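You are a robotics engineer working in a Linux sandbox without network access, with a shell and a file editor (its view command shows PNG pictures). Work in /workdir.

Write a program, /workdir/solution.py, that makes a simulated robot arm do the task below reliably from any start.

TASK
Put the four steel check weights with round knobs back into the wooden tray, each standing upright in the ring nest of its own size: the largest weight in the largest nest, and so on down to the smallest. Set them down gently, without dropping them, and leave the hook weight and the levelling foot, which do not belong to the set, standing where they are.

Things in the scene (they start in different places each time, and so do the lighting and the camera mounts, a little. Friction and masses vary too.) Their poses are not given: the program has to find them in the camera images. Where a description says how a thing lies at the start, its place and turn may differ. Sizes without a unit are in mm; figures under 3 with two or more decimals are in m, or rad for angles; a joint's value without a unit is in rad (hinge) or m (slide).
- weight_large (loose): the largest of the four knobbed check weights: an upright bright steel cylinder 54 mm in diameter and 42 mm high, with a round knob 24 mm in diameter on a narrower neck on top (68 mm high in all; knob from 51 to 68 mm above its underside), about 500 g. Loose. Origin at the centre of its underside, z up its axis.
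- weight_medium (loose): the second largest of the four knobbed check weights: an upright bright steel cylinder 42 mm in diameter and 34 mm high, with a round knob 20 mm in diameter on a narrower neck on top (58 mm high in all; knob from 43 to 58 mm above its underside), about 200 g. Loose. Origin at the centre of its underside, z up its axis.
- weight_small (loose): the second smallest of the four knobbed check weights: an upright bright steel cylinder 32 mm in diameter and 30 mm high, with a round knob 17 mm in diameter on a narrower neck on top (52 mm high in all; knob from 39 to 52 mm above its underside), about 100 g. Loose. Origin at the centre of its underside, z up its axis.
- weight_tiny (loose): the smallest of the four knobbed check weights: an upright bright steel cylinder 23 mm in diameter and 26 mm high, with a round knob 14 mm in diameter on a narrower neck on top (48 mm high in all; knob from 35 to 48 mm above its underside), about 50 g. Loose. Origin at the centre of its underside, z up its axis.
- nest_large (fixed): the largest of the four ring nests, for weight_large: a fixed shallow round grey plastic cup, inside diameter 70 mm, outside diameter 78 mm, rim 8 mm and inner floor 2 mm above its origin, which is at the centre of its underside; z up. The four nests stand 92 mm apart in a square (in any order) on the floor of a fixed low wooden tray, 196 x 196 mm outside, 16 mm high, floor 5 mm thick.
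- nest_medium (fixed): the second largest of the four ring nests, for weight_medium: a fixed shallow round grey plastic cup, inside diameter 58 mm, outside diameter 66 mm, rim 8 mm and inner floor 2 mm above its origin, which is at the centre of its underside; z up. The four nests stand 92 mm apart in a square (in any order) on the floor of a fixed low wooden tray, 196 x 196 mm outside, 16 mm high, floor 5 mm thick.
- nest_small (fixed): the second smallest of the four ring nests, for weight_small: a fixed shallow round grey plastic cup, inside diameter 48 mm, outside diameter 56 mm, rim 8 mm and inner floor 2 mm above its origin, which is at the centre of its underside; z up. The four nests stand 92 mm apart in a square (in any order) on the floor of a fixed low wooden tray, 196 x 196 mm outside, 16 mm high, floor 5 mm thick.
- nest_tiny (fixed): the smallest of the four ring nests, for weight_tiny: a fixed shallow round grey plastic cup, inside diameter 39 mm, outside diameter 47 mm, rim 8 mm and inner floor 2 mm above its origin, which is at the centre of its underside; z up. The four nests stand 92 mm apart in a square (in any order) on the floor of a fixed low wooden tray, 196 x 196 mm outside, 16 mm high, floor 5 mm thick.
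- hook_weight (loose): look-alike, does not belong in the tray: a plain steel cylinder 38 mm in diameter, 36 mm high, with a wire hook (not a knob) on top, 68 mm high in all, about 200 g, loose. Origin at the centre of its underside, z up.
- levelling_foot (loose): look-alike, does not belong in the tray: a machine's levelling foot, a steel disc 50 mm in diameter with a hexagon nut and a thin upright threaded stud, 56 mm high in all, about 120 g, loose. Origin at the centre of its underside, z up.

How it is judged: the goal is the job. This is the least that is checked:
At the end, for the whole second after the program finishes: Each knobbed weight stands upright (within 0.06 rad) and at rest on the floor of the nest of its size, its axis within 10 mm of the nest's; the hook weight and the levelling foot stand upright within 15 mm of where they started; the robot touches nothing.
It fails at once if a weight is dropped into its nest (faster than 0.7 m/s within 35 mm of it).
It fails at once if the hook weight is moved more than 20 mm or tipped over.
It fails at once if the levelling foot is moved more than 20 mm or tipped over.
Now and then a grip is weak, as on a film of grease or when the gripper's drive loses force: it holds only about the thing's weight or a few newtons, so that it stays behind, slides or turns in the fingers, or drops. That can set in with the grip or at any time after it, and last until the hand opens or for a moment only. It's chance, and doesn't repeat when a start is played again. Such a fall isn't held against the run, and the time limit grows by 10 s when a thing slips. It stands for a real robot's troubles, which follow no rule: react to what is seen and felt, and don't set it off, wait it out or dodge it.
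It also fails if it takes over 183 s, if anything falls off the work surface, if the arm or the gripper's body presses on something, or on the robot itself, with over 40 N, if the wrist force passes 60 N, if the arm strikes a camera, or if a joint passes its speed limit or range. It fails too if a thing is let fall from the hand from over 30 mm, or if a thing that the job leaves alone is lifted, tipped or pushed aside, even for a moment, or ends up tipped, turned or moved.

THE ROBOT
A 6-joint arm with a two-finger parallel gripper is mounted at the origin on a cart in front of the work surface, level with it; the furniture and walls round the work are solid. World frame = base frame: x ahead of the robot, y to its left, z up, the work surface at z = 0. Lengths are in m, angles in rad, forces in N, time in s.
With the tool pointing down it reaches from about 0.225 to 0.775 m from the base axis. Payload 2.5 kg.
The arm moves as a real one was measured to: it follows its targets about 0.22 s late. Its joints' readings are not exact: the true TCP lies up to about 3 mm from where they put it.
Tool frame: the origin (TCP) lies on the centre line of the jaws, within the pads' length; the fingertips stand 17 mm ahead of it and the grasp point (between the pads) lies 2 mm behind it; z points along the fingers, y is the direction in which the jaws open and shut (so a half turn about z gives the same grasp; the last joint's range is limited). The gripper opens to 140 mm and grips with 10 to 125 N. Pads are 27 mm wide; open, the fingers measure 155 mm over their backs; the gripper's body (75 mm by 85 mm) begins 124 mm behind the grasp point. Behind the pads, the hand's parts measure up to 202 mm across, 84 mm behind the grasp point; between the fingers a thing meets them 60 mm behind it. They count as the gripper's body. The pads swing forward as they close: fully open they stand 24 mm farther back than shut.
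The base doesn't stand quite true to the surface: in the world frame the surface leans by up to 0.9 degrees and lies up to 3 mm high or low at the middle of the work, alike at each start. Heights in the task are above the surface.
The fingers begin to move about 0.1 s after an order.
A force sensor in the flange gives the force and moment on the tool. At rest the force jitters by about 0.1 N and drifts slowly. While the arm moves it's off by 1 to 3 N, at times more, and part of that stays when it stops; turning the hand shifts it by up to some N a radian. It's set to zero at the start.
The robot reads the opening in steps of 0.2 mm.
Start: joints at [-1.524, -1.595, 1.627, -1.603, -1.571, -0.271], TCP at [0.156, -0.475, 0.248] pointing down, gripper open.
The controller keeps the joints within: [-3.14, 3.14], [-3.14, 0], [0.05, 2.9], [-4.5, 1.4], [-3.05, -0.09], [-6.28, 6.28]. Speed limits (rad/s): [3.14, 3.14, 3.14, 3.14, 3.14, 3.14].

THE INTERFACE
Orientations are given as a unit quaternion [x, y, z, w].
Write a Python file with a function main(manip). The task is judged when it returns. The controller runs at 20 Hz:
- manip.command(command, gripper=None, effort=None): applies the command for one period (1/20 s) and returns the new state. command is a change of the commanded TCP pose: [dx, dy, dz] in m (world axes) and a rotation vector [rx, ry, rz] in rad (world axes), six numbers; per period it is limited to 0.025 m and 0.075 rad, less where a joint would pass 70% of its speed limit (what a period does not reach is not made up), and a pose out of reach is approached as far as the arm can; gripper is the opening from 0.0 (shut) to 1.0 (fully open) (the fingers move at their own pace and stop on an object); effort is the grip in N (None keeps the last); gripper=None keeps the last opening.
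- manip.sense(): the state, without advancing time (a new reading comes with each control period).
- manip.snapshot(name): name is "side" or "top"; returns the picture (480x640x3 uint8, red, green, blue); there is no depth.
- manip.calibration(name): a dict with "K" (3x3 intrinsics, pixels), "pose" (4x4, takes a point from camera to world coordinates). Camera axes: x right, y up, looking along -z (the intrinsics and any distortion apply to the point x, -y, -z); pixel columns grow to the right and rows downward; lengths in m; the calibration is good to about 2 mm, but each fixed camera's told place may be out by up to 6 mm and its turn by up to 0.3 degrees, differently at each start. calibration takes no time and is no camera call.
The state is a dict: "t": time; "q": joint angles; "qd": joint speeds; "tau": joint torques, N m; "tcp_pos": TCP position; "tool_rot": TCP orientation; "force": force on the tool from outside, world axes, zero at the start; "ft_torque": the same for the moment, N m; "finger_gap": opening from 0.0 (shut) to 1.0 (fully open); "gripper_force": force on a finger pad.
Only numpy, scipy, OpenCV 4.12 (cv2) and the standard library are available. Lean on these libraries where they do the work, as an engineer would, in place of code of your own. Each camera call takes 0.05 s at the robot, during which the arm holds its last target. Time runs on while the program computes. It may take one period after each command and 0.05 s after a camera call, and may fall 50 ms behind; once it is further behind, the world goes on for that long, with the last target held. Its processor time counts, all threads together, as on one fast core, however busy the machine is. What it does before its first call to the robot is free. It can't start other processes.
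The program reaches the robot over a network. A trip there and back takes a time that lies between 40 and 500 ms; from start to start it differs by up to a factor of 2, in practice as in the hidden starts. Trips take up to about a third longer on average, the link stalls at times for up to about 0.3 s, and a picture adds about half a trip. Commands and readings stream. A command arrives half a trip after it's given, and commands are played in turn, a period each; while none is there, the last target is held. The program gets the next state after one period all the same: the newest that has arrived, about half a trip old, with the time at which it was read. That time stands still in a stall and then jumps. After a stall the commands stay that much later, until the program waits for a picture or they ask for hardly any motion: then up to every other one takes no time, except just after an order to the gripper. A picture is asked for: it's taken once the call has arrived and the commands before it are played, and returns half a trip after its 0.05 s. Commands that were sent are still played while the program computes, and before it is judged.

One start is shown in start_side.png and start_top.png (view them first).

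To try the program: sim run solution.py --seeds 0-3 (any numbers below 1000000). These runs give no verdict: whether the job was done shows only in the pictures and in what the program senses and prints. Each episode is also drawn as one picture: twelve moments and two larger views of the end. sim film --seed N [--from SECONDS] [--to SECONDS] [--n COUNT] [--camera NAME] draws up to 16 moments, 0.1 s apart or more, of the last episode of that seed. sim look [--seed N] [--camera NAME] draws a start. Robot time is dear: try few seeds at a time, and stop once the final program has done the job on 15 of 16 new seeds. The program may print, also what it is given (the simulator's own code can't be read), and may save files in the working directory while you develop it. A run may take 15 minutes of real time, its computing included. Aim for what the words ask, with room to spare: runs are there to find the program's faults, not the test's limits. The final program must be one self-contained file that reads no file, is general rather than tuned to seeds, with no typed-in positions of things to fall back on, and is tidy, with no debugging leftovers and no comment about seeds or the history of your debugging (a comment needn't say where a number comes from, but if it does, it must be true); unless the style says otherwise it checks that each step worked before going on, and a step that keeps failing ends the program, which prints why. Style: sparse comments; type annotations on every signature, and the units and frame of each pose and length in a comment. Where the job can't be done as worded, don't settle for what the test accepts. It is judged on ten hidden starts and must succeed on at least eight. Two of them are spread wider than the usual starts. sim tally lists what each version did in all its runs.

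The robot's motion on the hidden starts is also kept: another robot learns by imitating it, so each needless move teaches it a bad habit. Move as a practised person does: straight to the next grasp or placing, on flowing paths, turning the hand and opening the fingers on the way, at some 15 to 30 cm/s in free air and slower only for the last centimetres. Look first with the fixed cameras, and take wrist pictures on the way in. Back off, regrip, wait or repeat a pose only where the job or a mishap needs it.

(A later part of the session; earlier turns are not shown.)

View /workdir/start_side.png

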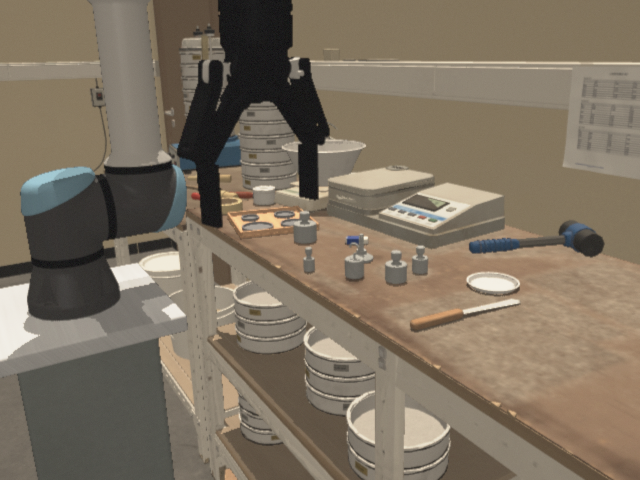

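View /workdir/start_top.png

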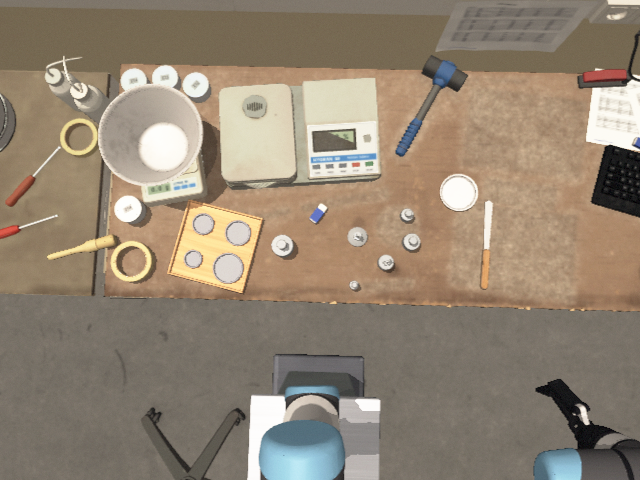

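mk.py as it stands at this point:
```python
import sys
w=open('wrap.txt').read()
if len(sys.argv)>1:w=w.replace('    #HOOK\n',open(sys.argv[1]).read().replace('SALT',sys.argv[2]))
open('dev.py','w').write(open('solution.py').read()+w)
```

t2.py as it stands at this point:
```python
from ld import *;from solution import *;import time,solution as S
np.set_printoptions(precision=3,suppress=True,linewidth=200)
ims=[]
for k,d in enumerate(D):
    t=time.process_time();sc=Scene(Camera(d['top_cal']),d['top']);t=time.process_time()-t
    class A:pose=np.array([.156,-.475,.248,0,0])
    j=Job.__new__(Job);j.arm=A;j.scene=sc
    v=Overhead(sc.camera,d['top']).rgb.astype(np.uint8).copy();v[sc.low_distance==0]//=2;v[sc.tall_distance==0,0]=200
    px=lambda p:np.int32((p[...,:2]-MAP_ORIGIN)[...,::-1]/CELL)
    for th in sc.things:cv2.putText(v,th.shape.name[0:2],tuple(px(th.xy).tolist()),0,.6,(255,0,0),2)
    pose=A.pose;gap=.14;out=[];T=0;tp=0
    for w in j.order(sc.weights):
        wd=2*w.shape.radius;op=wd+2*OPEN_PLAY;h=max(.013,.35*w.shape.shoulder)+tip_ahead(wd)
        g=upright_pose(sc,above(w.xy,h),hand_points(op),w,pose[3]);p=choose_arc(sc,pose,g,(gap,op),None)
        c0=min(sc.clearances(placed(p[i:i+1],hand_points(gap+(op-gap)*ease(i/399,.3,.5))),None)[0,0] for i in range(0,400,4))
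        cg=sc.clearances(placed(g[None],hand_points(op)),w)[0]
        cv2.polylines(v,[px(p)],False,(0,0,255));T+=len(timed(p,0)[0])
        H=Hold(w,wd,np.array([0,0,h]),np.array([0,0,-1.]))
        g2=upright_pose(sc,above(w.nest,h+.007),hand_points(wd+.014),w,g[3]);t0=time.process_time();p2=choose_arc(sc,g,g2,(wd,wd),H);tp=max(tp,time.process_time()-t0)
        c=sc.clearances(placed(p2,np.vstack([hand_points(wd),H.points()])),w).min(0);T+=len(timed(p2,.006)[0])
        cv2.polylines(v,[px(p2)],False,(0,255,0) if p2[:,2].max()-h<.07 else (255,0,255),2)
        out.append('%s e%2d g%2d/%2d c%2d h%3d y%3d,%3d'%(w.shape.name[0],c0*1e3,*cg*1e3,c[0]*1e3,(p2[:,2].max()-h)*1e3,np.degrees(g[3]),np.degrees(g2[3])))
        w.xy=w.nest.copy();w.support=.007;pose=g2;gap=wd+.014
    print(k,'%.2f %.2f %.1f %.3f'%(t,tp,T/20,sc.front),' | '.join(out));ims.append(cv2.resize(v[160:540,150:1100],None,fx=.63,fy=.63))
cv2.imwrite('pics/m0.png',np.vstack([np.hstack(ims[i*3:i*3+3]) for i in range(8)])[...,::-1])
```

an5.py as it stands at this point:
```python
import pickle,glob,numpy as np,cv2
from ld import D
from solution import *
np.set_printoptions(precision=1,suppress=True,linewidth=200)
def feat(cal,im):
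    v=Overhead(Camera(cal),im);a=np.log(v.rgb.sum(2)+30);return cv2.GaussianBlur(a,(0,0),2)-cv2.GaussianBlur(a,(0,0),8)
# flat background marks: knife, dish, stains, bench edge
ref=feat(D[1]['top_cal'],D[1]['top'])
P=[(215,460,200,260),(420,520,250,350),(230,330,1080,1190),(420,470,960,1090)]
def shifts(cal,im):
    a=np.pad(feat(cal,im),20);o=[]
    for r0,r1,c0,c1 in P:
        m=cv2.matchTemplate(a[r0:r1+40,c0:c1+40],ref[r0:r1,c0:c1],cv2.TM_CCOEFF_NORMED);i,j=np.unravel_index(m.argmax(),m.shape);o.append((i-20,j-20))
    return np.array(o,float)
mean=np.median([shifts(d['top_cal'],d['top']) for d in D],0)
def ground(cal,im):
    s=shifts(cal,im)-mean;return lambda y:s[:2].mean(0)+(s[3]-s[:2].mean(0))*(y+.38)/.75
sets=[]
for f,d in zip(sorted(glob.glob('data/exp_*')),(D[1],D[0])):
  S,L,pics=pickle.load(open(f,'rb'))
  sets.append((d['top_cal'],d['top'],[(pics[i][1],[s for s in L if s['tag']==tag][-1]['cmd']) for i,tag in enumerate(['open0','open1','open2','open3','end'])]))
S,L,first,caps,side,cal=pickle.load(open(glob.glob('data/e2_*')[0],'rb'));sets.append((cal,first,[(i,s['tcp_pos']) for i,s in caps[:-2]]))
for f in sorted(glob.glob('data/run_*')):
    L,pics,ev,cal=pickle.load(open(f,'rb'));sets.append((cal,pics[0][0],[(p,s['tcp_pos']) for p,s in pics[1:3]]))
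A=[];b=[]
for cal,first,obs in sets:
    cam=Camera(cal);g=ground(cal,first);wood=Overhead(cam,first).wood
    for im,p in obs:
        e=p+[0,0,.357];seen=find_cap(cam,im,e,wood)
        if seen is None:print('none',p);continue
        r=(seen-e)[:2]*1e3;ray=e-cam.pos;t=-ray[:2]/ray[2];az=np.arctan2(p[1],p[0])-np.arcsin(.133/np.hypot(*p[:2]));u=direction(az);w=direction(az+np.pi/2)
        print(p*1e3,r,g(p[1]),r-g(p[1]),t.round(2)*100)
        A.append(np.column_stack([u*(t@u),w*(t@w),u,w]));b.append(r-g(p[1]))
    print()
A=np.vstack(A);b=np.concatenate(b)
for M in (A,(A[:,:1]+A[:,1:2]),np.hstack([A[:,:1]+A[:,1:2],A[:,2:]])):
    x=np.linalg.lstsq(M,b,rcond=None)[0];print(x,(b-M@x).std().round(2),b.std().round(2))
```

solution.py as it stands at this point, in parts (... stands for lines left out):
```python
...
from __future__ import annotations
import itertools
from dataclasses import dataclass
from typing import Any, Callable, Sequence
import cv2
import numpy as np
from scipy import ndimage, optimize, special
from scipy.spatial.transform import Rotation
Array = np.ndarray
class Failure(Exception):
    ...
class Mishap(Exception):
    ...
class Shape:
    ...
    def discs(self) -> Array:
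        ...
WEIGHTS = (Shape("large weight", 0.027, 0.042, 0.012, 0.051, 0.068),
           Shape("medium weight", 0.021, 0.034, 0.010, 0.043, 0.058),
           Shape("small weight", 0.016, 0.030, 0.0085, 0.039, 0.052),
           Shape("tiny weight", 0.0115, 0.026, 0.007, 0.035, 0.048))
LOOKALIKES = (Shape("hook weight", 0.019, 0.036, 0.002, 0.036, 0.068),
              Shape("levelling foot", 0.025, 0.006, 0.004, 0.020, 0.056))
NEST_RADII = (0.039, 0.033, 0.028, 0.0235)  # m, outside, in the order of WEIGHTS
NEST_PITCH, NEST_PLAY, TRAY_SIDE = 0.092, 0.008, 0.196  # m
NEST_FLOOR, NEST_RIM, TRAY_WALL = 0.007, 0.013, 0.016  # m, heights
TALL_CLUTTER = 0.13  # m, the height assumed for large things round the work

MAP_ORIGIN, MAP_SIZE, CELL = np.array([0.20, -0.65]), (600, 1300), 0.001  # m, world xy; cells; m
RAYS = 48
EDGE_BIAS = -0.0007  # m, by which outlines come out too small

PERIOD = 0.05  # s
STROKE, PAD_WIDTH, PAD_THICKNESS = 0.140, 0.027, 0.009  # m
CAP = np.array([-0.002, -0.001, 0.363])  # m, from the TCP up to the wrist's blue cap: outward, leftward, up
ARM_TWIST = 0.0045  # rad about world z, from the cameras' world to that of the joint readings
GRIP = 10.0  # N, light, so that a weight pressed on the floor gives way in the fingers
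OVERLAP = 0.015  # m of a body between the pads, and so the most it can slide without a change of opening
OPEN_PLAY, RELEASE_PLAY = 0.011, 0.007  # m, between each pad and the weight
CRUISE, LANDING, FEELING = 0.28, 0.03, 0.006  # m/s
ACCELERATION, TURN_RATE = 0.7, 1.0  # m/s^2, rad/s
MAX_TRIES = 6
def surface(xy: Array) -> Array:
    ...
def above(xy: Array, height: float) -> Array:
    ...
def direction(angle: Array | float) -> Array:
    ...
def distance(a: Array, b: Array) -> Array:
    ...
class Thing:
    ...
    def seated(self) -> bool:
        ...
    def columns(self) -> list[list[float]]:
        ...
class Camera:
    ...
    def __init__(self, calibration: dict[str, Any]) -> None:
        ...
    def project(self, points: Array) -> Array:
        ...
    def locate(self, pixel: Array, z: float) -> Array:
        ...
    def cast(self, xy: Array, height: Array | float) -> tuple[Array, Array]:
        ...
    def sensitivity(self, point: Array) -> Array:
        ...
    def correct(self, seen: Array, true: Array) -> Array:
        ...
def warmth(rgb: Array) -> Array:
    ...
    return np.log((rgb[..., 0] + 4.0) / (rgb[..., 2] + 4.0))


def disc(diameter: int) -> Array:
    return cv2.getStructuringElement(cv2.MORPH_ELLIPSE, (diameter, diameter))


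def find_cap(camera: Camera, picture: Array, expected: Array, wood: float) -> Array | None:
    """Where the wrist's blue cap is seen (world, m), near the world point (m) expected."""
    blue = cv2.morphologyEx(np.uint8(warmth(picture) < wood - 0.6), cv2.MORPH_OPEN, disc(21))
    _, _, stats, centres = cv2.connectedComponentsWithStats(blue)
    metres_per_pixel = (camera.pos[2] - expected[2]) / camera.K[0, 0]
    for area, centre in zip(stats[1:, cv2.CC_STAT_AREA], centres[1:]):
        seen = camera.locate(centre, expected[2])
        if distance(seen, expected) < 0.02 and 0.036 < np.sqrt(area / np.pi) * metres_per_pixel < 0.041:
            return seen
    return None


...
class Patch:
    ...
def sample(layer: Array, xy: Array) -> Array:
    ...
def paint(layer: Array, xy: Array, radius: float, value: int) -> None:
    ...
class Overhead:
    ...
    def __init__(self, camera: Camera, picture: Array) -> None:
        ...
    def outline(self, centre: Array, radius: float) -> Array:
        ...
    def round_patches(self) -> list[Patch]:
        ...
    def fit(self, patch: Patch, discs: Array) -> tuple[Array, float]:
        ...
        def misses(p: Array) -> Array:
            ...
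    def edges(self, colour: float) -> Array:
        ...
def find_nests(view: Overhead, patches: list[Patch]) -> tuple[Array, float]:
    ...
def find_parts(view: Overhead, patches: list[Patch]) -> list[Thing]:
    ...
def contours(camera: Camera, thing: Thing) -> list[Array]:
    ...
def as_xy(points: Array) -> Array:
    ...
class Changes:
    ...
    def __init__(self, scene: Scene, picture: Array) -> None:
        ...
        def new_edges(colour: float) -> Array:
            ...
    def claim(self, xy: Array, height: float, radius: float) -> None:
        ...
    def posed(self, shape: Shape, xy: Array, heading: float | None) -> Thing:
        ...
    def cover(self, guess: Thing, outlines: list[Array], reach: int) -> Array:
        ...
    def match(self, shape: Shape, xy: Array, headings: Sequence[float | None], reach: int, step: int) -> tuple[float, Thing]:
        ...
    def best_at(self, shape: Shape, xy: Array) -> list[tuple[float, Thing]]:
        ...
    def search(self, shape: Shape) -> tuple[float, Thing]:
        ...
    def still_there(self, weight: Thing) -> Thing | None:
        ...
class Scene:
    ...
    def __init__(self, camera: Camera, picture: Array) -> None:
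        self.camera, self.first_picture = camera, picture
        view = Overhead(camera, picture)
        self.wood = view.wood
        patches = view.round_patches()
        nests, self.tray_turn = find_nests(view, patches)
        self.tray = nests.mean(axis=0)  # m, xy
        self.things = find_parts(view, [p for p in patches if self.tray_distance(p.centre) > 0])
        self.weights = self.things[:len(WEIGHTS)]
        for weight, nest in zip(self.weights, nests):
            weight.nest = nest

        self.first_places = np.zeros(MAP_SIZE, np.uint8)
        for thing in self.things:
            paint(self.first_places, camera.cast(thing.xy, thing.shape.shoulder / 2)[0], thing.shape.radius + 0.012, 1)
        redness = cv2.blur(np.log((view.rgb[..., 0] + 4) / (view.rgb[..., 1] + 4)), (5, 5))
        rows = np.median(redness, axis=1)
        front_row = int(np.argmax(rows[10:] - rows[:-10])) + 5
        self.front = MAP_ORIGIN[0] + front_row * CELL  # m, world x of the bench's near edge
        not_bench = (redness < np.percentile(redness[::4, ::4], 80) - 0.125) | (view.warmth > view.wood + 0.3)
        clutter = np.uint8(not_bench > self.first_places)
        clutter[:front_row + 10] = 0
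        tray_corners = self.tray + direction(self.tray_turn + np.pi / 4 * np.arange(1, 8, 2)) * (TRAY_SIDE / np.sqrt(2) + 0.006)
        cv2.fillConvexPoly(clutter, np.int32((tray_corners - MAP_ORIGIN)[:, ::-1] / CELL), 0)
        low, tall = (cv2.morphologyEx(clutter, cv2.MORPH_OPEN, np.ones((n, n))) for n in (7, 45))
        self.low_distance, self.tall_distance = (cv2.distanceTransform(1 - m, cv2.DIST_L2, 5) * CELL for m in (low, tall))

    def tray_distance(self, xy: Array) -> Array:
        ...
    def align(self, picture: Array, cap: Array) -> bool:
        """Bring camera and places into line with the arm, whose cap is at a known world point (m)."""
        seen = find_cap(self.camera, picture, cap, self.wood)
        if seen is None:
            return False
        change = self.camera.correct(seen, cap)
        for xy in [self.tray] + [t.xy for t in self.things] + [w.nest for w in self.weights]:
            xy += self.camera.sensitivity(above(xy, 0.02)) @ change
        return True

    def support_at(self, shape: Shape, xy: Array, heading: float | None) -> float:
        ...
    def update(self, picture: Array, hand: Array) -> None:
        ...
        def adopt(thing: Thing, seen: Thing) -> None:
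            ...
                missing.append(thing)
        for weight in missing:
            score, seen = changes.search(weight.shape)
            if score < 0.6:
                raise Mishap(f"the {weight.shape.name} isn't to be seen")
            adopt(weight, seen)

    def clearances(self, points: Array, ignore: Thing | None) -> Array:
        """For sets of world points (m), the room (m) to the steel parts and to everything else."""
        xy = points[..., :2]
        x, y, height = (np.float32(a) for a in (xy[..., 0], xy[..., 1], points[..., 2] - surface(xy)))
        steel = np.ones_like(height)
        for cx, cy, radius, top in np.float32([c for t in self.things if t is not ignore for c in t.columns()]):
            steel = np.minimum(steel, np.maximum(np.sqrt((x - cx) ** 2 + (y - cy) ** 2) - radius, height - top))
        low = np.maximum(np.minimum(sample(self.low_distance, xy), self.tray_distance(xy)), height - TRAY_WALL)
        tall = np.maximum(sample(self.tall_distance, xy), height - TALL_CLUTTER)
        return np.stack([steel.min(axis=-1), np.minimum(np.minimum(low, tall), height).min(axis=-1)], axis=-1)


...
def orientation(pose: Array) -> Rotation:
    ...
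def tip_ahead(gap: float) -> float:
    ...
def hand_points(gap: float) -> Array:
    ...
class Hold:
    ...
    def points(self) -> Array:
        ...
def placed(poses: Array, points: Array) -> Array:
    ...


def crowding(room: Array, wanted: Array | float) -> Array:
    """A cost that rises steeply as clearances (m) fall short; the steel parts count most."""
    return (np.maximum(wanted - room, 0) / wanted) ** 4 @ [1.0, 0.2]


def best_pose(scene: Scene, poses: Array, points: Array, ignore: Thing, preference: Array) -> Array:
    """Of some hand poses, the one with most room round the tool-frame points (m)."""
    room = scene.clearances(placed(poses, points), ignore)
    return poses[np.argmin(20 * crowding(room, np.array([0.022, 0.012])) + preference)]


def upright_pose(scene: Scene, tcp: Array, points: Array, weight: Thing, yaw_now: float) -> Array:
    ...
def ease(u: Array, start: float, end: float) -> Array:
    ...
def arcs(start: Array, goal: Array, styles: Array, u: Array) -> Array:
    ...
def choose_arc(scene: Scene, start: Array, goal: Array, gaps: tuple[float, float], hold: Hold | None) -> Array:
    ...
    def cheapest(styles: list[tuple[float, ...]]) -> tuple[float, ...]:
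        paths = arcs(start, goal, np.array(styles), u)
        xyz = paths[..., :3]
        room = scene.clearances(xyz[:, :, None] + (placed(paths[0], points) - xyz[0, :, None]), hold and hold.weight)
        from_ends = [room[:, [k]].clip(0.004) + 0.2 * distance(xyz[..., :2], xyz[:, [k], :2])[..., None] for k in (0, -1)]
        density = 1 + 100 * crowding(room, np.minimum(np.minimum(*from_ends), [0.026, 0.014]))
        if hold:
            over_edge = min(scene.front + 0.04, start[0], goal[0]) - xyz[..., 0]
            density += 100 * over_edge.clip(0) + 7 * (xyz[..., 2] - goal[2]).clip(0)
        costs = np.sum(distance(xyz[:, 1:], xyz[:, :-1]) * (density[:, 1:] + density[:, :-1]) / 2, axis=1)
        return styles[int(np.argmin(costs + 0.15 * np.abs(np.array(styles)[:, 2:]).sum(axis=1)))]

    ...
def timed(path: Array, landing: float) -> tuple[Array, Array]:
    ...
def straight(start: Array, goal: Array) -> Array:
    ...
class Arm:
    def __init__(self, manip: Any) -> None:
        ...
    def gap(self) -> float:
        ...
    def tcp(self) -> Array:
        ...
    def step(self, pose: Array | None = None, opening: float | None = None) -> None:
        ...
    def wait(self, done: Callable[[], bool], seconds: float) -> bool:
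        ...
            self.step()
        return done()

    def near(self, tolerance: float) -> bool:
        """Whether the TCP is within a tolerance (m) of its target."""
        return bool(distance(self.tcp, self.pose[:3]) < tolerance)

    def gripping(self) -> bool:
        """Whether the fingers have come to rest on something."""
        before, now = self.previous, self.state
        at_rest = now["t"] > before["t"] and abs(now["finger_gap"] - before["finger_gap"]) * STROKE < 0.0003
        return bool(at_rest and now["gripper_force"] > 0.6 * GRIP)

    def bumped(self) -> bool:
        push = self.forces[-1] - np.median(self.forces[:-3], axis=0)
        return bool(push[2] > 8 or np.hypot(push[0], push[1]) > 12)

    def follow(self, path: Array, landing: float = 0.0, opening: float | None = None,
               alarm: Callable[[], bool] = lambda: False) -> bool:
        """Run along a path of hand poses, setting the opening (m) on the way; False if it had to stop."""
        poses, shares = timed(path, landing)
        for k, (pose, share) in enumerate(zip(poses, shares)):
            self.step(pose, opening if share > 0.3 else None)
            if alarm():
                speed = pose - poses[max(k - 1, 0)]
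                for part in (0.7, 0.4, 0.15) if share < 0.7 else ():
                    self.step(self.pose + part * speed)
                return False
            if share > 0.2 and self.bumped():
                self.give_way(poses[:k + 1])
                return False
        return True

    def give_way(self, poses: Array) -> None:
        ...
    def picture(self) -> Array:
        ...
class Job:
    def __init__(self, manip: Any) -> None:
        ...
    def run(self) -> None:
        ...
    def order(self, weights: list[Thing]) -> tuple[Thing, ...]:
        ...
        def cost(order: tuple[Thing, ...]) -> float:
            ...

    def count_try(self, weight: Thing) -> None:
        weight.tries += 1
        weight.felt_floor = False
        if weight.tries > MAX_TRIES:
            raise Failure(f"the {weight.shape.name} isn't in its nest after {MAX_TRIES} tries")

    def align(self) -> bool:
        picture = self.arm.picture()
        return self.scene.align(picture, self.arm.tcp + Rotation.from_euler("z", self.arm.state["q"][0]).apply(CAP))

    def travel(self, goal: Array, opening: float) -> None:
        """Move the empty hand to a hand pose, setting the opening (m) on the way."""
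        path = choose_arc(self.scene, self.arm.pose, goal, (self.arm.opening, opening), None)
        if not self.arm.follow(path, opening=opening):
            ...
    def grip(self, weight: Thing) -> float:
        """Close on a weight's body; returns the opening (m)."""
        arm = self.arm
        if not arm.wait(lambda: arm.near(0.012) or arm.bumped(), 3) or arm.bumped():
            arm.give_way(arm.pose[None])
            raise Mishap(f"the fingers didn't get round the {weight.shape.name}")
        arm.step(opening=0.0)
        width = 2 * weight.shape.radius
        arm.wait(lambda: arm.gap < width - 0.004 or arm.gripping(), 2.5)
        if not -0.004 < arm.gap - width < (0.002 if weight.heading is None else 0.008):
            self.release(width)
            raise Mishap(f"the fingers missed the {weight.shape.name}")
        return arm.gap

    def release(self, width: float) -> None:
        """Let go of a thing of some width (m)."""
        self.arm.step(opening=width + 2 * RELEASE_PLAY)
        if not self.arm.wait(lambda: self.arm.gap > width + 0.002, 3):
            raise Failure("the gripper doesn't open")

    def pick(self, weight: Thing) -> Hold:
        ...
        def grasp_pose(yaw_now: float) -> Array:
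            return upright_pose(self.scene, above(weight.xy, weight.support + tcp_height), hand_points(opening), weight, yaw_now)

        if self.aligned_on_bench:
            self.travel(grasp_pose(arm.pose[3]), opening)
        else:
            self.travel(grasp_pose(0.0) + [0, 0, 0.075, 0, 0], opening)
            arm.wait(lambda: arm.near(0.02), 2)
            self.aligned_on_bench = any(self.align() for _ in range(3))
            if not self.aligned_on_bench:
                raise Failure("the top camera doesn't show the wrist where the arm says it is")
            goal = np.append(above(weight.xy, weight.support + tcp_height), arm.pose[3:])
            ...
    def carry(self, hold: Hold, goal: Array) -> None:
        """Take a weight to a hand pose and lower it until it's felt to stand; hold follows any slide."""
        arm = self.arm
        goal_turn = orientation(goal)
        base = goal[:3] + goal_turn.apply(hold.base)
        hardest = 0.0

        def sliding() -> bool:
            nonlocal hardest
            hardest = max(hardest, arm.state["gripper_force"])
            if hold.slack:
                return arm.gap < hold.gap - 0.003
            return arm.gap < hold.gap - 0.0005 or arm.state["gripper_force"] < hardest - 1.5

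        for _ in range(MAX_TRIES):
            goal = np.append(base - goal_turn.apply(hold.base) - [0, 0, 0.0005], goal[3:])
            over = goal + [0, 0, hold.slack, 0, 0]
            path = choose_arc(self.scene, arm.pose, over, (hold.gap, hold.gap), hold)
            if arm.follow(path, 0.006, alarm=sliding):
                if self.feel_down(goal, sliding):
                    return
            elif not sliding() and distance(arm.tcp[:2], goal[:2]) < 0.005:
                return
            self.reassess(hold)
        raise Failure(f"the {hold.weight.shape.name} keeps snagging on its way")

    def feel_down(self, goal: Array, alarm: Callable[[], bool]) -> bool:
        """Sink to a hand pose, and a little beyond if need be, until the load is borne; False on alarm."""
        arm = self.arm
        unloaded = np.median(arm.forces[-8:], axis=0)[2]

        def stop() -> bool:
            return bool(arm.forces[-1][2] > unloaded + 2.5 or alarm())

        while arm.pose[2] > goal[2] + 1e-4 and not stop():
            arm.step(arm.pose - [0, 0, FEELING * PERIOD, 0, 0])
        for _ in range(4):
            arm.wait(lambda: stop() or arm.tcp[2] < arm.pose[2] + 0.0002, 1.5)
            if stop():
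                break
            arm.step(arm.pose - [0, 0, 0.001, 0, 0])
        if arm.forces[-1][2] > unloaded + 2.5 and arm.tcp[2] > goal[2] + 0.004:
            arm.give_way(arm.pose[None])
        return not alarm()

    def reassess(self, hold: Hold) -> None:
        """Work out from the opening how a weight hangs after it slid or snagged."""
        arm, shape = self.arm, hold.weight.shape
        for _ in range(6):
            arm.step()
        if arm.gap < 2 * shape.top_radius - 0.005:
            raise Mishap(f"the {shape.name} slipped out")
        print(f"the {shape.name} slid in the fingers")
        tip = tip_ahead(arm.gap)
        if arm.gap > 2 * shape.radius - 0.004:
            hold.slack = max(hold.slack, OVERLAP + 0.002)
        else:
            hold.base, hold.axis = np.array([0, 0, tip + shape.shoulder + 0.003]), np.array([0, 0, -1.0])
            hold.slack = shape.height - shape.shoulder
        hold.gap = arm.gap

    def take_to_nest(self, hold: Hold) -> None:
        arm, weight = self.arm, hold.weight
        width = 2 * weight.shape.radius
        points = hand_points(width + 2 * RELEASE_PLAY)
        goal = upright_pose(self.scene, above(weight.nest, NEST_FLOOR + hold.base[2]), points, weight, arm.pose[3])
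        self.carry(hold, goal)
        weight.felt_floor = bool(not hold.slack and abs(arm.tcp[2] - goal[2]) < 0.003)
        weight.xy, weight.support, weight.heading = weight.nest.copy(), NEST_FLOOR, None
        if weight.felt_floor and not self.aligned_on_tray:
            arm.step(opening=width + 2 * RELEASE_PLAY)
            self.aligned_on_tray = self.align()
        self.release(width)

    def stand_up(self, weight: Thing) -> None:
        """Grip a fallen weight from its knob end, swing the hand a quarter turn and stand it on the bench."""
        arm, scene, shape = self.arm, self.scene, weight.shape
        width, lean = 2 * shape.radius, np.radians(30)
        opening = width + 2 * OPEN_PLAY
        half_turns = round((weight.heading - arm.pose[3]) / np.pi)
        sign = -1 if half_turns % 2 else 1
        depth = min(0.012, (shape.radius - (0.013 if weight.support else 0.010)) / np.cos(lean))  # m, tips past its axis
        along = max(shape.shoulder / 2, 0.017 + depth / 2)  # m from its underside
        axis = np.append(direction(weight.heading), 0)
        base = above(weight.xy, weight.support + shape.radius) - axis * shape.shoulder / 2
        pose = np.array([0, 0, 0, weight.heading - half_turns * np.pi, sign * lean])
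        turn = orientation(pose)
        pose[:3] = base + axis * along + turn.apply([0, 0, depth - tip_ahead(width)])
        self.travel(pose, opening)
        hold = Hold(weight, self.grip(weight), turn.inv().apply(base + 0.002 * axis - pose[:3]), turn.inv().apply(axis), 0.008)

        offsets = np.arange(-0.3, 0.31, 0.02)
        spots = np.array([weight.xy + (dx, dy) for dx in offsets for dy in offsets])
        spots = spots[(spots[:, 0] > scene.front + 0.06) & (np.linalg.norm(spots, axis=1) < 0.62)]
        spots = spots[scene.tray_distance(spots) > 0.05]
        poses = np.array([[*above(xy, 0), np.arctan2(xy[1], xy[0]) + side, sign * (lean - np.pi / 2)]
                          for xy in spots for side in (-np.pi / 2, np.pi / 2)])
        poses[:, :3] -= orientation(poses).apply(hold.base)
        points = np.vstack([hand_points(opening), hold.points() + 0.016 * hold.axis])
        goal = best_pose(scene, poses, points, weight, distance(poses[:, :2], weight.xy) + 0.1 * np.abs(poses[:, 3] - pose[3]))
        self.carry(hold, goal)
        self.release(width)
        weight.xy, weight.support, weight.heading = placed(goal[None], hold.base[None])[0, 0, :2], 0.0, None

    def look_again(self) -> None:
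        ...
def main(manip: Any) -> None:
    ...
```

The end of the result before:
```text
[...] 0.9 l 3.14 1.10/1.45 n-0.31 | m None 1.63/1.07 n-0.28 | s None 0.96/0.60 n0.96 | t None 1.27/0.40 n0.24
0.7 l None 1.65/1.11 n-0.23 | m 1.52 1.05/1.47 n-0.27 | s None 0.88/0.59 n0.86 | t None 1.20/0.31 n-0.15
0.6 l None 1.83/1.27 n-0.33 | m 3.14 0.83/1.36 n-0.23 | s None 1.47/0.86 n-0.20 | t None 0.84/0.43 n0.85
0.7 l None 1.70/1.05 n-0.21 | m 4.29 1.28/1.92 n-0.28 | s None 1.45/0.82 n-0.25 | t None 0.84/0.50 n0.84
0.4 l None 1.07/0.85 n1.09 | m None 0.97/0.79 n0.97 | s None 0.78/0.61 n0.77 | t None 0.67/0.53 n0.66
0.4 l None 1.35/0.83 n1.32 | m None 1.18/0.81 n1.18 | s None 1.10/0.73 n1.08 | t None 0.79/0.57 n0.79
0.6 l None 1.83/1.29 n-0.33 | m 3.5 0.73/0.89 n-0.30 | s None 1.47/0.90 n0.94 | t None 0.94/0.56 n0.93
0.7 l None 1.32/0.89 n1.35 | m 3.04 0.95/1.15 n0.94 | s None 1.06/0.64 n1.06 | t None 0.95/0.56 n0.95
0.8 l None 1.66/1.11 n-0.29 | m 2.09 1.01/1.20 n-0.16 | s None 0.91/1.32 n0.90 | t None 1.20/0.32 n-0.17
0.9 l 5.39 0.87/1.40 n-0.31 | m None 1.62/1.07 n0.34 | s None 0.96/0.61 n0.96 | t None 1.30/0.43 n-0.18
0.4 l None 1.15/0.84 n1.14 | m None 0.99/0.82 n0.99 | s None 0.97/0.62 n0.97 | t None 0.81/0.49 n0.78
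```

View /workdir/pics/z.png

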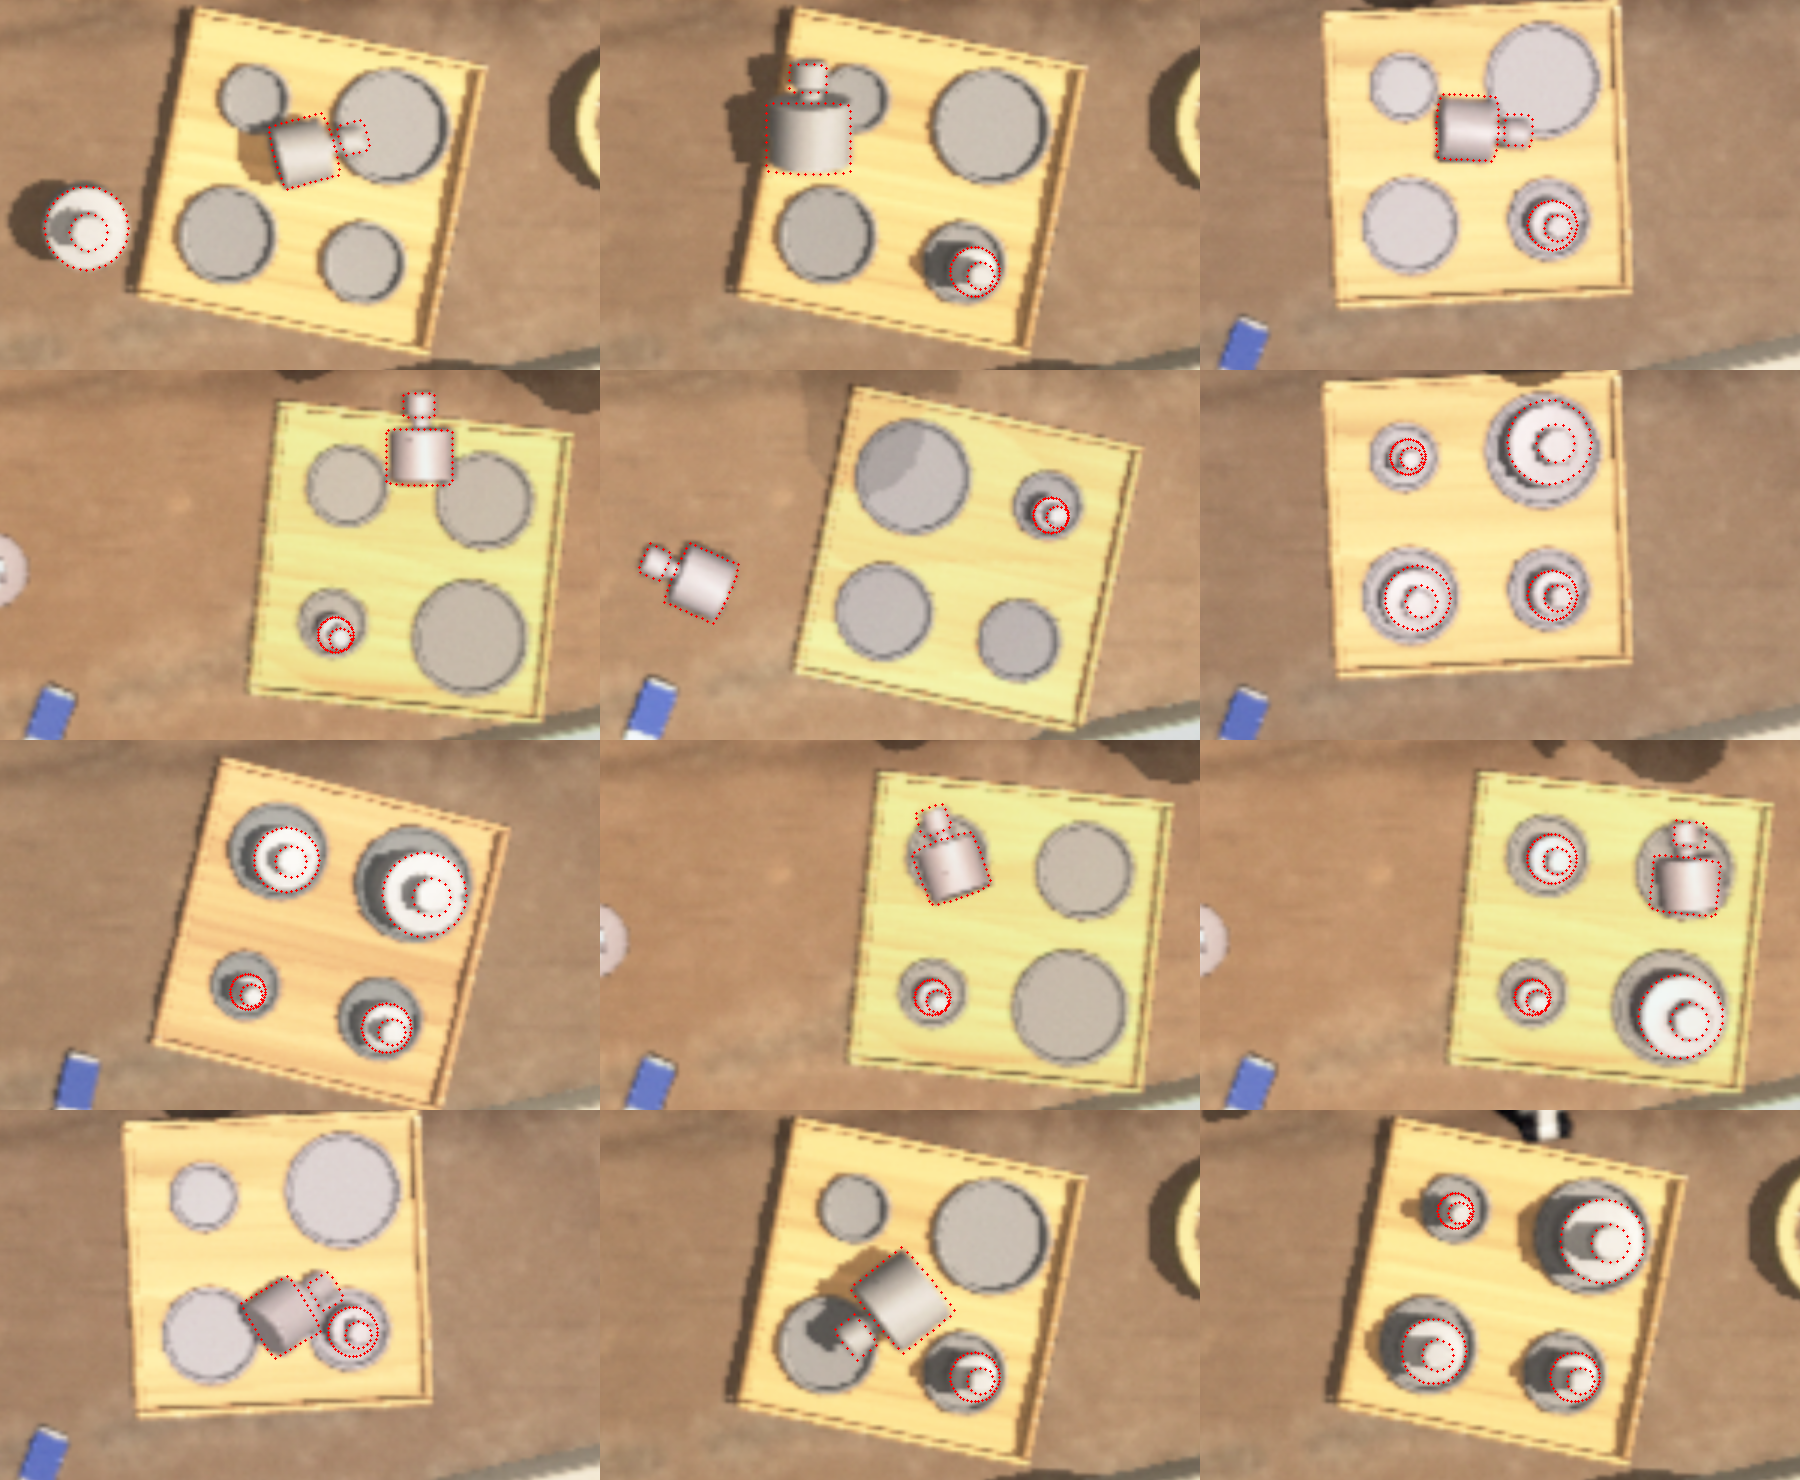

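```bash
cd /workdir; python3 - <<'E'
s=open('solution.py').read()
def rep(a,b,n=1):
    global s
    assert s.count(a)==n,(s.count(a),a);s=s.replace(a,b)
a=s.index("def find_cap(");b=s.index("    _, _, stats, centres")
s=s[:a]+'''def find_cap(camera: Camera, picture: Array, expected: Array) -> Array | None:
    """Where the wrist's blue cap is seen (world, m), near the world point (m) expected."""
    tint = np.float32(warmth(picture))
    own = np.median(cv2.getRectSubPix(tint, (15, 15), tuple(camera.project(expected))))
    blue = cv2.morphologyEx(np.uint8(tint < own + 0.13), cv2.MORPH_OPEN, disc(21))
'''+s[b:]
rep("find_cap(self.camera, picture, cap, self.wood)","find_cap(self.camera, picture, cap)")
rep("        self.wood = view.wood\n","")
rep("CAP = np.array([-0.002, -0.001, 0.363])  # m, from the TCP up to the wrist's blue cap: outward, leftward, up","CAP = np.array([-0.002, 0.0, 0.363])  # m, from the TCP to the wrist's blue cap: outward, leftward, up")
rep("""            self.aligned_on_bench = any(self.align() for _ in range(3))
            if not self.aligned_on_bench:
                raise Failure("the top camera doesn't show the wrist where the arm says it is")
""","""            self.aligned_on_bench = self.align() or self.align()
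""")
rep("""        return self.scene.align(picture, self.arm.tcp + Rotation.from_euler("z", self.arm.state["q"][0]).apply(CAP))
""","""        aligned = self.scene.align(picture, self.arm.tcp + Rotation.from_euler("z", self.arm.state["q"][0]).apply(CAP))
        if not aligned:
            print("the wrist's cap wasn't found in the picture: the calibration stays as it is")
        return aligned
""")
rep("""    def align(self) -> bool:
""","""    def align(self) -> bool:
        \"\"\"Check the top camera against the arm, which must be nearly at rest and pointing down.\"\"\"
""")
# clearances take a list of things
rep("def clearances(self, points: Array, ignore: Thing | None) -> Array:","def clearances(self, points: Array, ignore: Sequence[Thing]) -> Array:")
rep("if t is not ignore for","if t not in ignore for")
rep("scene.clearances(placed(poses, points), ignore)","scene.clearances(placed(poses, points), [weight])")
rep("points: Array, ignore: Thing, preference","points: Array, weight: Thing, preference")
rep('''"""Of some hand poses, the one with most room round the tool-frame points (m)."""''','''"""Of some hand poses at a weight, the one with most room round the tool-frame points (m)."""''')
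rep("""        room = scene.clearances(xyz[:, :, None] + (placed(paths[0], points) - xyz[0, :, None]), hold and hold.weight)
""","""        swept = xyz[:, :, None] + (placed(paths[0], points) - xyz[0, :, None])
        room = scene.clearances(swept, [hold.weight] if hold else [])
""")
rep("""        self.travel(pose, opening)
        hold =""","""        if scene.clearances(placed(pose[None], hand_points(opening)), scene.weights)[0, 0] < 0.001:
            raise Failure(f"the fallen {shape.name} can't be gripped without touching a part that must stay")
        self.travel(pose, opening)
        hold =""")
rep("np.linalg.norm(spots, axis=1) < 0.62","np.linalg.norm(spots, axis=1) < 0.56")
rep("offsets = np.arange(-0.3, 0.31, 0.02)\n        spots = np.array([weight.xy + (dx, dy) for dx in offsets for dy in offsets])","spots = weight.xy + list(itertools.product(np.arange(-0.2, 0.21, 0.02), np.arange(-0.6, 0.61, 0.02)))")
# follow with a floor
rep("""               alarm: Callable[[], bool] = lambda: False) -> bool:
        \"\"\"Run along a path of hand poses, setting the opening (m) on the way; False if it had to stop.\"\"\"""","""               alarm: Callable[[], bool] = lambda: False, lowest: Callable[[], float] = lambda: 0.0) -> bool:
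        \"\"\"Run along a path of hand poses, setting the opening (m) on the way; False if it had to stop.

        The second half of the path keeps above the world z (m) that lowest gives.
        \"\"\"""")
rep("""            self.step(pose, opening if share""","""            if share > 0.5:
                pose[2] = max(pose[2], lowest())
            self.step(pose, opening if share""")
a=s.index("        arm = self.arm\n        goal_turn");b=s.index("    def feel_down(")
s=s[:a]+'''        arm, shape = self.arm, hold.weight.shape
        goal_turn = orientation(goal)
        base = goal[:3] + goal_turn.apply(hold.base)
        hardest = 0.0

        def off_body() -> bool:
            return arm.gap < min(hold.gap, 2 * shape.radius) - 0.003

        def lowest() -> float:
            nonlocal hardest
            hardest = max(hardest, arm.state["gripper_force"])
            if not hold.slack and (arm.gap < hold.gap - 0.0005 or arm.state["gripper_force"] < hardest - 1.5):
                print(f"the grip on the {shape.name} wavered: feeling for the floor")
                hold.slack = OVERLAP
            return goal[2] + hold.slack

        for _ in range(MAX_TRIES):
            goal = np.append(base - goal_turn.apply(hold.base) - [0, 0, 0.0005], goal[3:])
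            path = choose_arc(self.scene, arm.pose, goal + [0, 0, hold.slack, 0, 0], (hold.gap, hold.gap), hold)
            if arm.follow(path, 0.006, alarm=off_body, lowest=lowest):
                if self.feel_down(goal, off_body):
                    return
            elif not off_body() and distance(arm.tcp[:2], goal[:2]) < 0.005:
                return
            self.reassess(hold)
        raise Failure(f"the {shape.name} keeps snagging on its way")

'''+s[b:]
rep("hold.slack = max(hold.slack, OVERLAP + 0.002)","hold.slack = OVERLAP")
a=s.index("        arm.step(opening=0.0)");b=s.index("    def release(")
s=s[:a]+'''        width = 2 * weight.shape.radius
        for _ in range(3):
            arm.step(opening=0.0)
            arm.wait(lambda: arm.gap < width - 0.004 or arm.gripping(width), 2.5)
            on_body = -0.004 < arm.gap - width < (0.002 if weight.heading is None else 0.008)
            if on_body and arm.state["gripper_force"] > 0.6 * GRIP:
                return arm.gap
            self.release(width)
            if not on_body:
                raise Mishap(f"the fingers missed the {weight.shape.name}")
            print(f"the grip on the {weight.shape.name} is weak: gripping again")
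        raise Failure("the gripper has lost its force")

'''+s[b:]
a=s.index("    def gripping(");b=s.index("    def bumped(")
s=s[:a]+'''    def gripping(self, width: float) -> bool:
        """Whether the fingers have come to rest on a thing of some width (m)."""
        before, now = self.previous, self.state
        at_rest = now["t"] > before["t"] + 0.02 and abs(now["finger_gap"] - before["finger_gap"]) * STROKE < 0.0003
        return bool(at_rest and (now["gripper_force"] > 0.6 * GRIP or self.gap < width + 0.001))

'''+s[b:]
open('solution.py','w').write(s)
E
sed -i 's/,None)\[0,0\]/,[])[0,0]/; s/hand_points(op)),w)/hand_points(op)),[w])/; s/H.points()\])),w)/H.points()])),[w])/' t2.py; python3 t2.py | cut -c1-150 | head -3
sed -i 's/find_cap(cam,im,e,wood)/find_cap(cam,im,e)/; s/Camera(cal);g=/Camera(cal);cam.rot=cal["pose"][:3,:3];g=/' an5.py; python3 an5.py | awk 'NR<6 || /none/'
python3 mk.py; sim run dev.py --seeds 30-37 | grep -v drawn
```

```text
0 0.33 0.04 21.6 0.378 m e 9 g40/15 c17 h 90 y  0,  0 | s e 6 g58/14 c21 h 85 y  0,  0 | t e 4 g17/14 c14 h113 y 45, 45 | l e 4 g127/17 c17 h113 y 45,
1 0.30 0.03 19.6 0.386 m e 8 g26/15 c17 h 89 y  0,  0 | s e 5 g20/14 c21 h 62 y-45,-45 | t e 5 g79/13 c39 h 62 y-22,-22 | l e 5 g36/17 c18 h 99 y-22,-
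2 0.41 0.04 19.1 0.387 s e 8 g35/14 c22 h 62 y  0,  0 | l e 4 g75/17 c36 h 62 y  0,  0 | m e 4 g22/15 c22 h 62 y  0,  0 | t e 4 g36/14 c26 h 61 y  0, 
[490.2 283.4  41. ] [ 4.2 -0.5] [ 4.7 -1.5] [-0.5  1. ] [11. 29.]
[467.7 193.8  40.2] [ 2.6 -1.1] [ 4.5 -1.6] [-1.9  0.5] [ 8. 20.]
[579.4 261.1  41. ] [ 4.7 -0.6] [ 4.7 -1.5] [0.  0.9] [20. 27.]
[556.8 171.7  38.5] [ 3.4 -1.1] [ 4.4 -1.6] [-1.   0.4] [18. 18.]
[ 400. -100.  200.] [1.5 0.9] [ 3.6 -1.7] [-2.1  2.5] [  1. -13.]
seed 30: ran (43.49 s, 1.87 s of it while the program computed)
  peaks (forces smoothed over 0.04 s; joint_speed as a share of its limit): {'wrist_N': 17.63, 'joint_speed': 0.29}
  printed:
    674696260292.pkl
    cap [ 424. -289.  470.] [5.4 3.2]
    cap [443. 255. 404.] [1.9 3.8]
    the large weight slid in the fingers
    the large weight slid in the fingers
      near large weight False False 0.80 [ 2. -8.]
      near medium weight True True 1.20 [ 0. -1.]
      near small weight True True 1.24 [-3. -4.]
      near tiny weight True True 1.17 [-2. -1.]
      search large weight 1.14 [540. 249.] None
    the grip on the large weight wavered: feeling for the floor
      near large weight False True 1.36 [ 0. -1.]
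      near medium weight True True 1.21 [ 0. -1.]
      near small weight True True 1.25 [-3. -4.]
      near tiny weight True True 1.16 [-2. -1.]
    all four weights stand in their nests
seed 31: ran (30.65 s, 0.71 s of it while the program computed)
  peaks (forces smoothed over 0.04 s; joint_speed as a share of its limit): {'wrist_N': 12.82, 'joint_speed': 0.2}
  printed:
    674736942690.pkl
    cap [ 464. -275.  474.] [-4.6  0.3]
    cap [471. 199. 407.] [-0.6  0.1]
      near large weight True True 1.21 [-1.  3.]
      near medium weight True True 1.14 [-1.  0.]
      near small weight True True 1.13 [-1.  0.]
      near tiny weight True True 0.86 [-1.  2.]
    all four weights stand in their nests
seed 32: ran (40.46 s, 1.02 s of it while the program computed)
  peaks (forces smoothed over 0.04 s; joint_speed as a share of its limit): {'wrist_N': 17.68, 'joint_speed': 0.21}
  printed:
    674648858785.pkl
    cap [ 425. -196.  469.] [ 1.2 -6.8]
    cap [453. 236. 402.] [-1.  -1.6]
    the small weight slid in the fingers
      near large weight True True 1.33 [-2.  3.]
      near medium weight True True 1.26 [0. 2.]
      near small weight False True 0.97 [-4.  3.]
      near tiny weight True True 0.82 [-1.  4.]
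      near large weight True True 1.33 [-2.  2.]
      near medium weight True True 1.24 [0. 2.]
      near small weight True True 1.13 [3. 3.]
      near tiny weight True True 0.80 [-1.  3.]
    all four weights stand in their nests
seed 33: ran (32.93 s, 0.75 s of it while the program computed)
  peaks (forces smoothed over 0.04 s; joint_speed as a share of its limit): {'wrist_N': 12.19, 'joint_speed': 0.2}
  printed:
    674751673169.pkl
    cap [ 570. -366.  471.] [1.  1.9]
    cap [462. 184. 404.] [ 0.3 -0.7]
      near large weight True True 1.35 [0. 1.]
      near medium weight True True 1.25 [1. 1.]
      near small weight True True 0.95 [-2.  3.]
      near tiny weight True True 1.02 [0. 2.]
    all four weights stand in their nests
seed 34: ran (1.92 s, 0.3 s of it while the program computed)
  peaks (forces smoothed over 0.04 s; joint_speed as a share of its limit): {'wrist_N': 0.03, 'joint_speed': 0.0}
  printed:
    693976176973.pkl
    stopped: the large weight isn't to be seen
seed 35: ran (32.62 s, 1.12 s of it while the program computed)
  peaks (forces smoothed over 0.04 s; joint_speed as a share of its limit): {'wrist_N': 10.25, 'joint_speed': 0.22}
  printed:
    695672662762.pkl
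    cap [ 621. -210.  470.] [1.7 2.5]
    cap [573. 175. 403.] [ 0.2 -2.3]
      near large weight True True 1.03 [-1.  0.]
      near medium weight True True 0.86 [-2.  2.]
      near small weight True True 0.81 [0. 2.]
      near tiny weight True False 0.40 [-1.  3.]
      search tiny weight 0.41 [574. 176.] None
      near large weight True True 1.03 [-1.  0.]
      near medium weight True True 0.87 [-2.  1.]
      near small weight True True 0.80 [0. 2.]
      near tiny weight False False 0.41 [-1.  3.]
      search tiny weight 0.41 [573. 177.] None
    stopped: the tiny weight isn't to be seen
seed 36: ran (36.6 s, 0.7 s of it while the program computed)
  peaks (forces smoothed over 0.04 s; joint_speed as a share of its limit): {'wrist_N': 27.34, 'joint_speed': 0.2}
  printed:
    696727683599.pkl
    cap [ 461. -361.  470.] [3.4 4.2]
    cap [556. 117. 404.] [ 2.2 -0.2]
    the large weight slid in the fingers
      near large weight False True 1.20 [1. 2.]
      near medium weight True True 1.17 [0. 1.]
      near small weight True True 1.18 [-2.  0.]
      near tiny weight True True 0.92 [0. 0.]
    all four weights stand in their nests
seed 37: ran (33.37 s, 0.71 s of it while the program computed)
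  peaks (forces smoothed over 0.04 s; joint_speed as a share of its limit): {'wrist_N': 9.9, 'joint_speed': 0.2}
  printed:
    706576765972.pkl
    cap [ 490. -116.  481.] [-2.5  1.3]
    cap [465. 320. 415.] [-0.9 -0.9]
      near large weight True True 1.33 [-1.  2.]
      near medium weight True True 1.08 [-3.  2.]
      near small weight True True 1.02 [-1.  1.]
      near tiny weight True True 0.74 [0. 3.]
    all four weights stand in their nests
8 run
```

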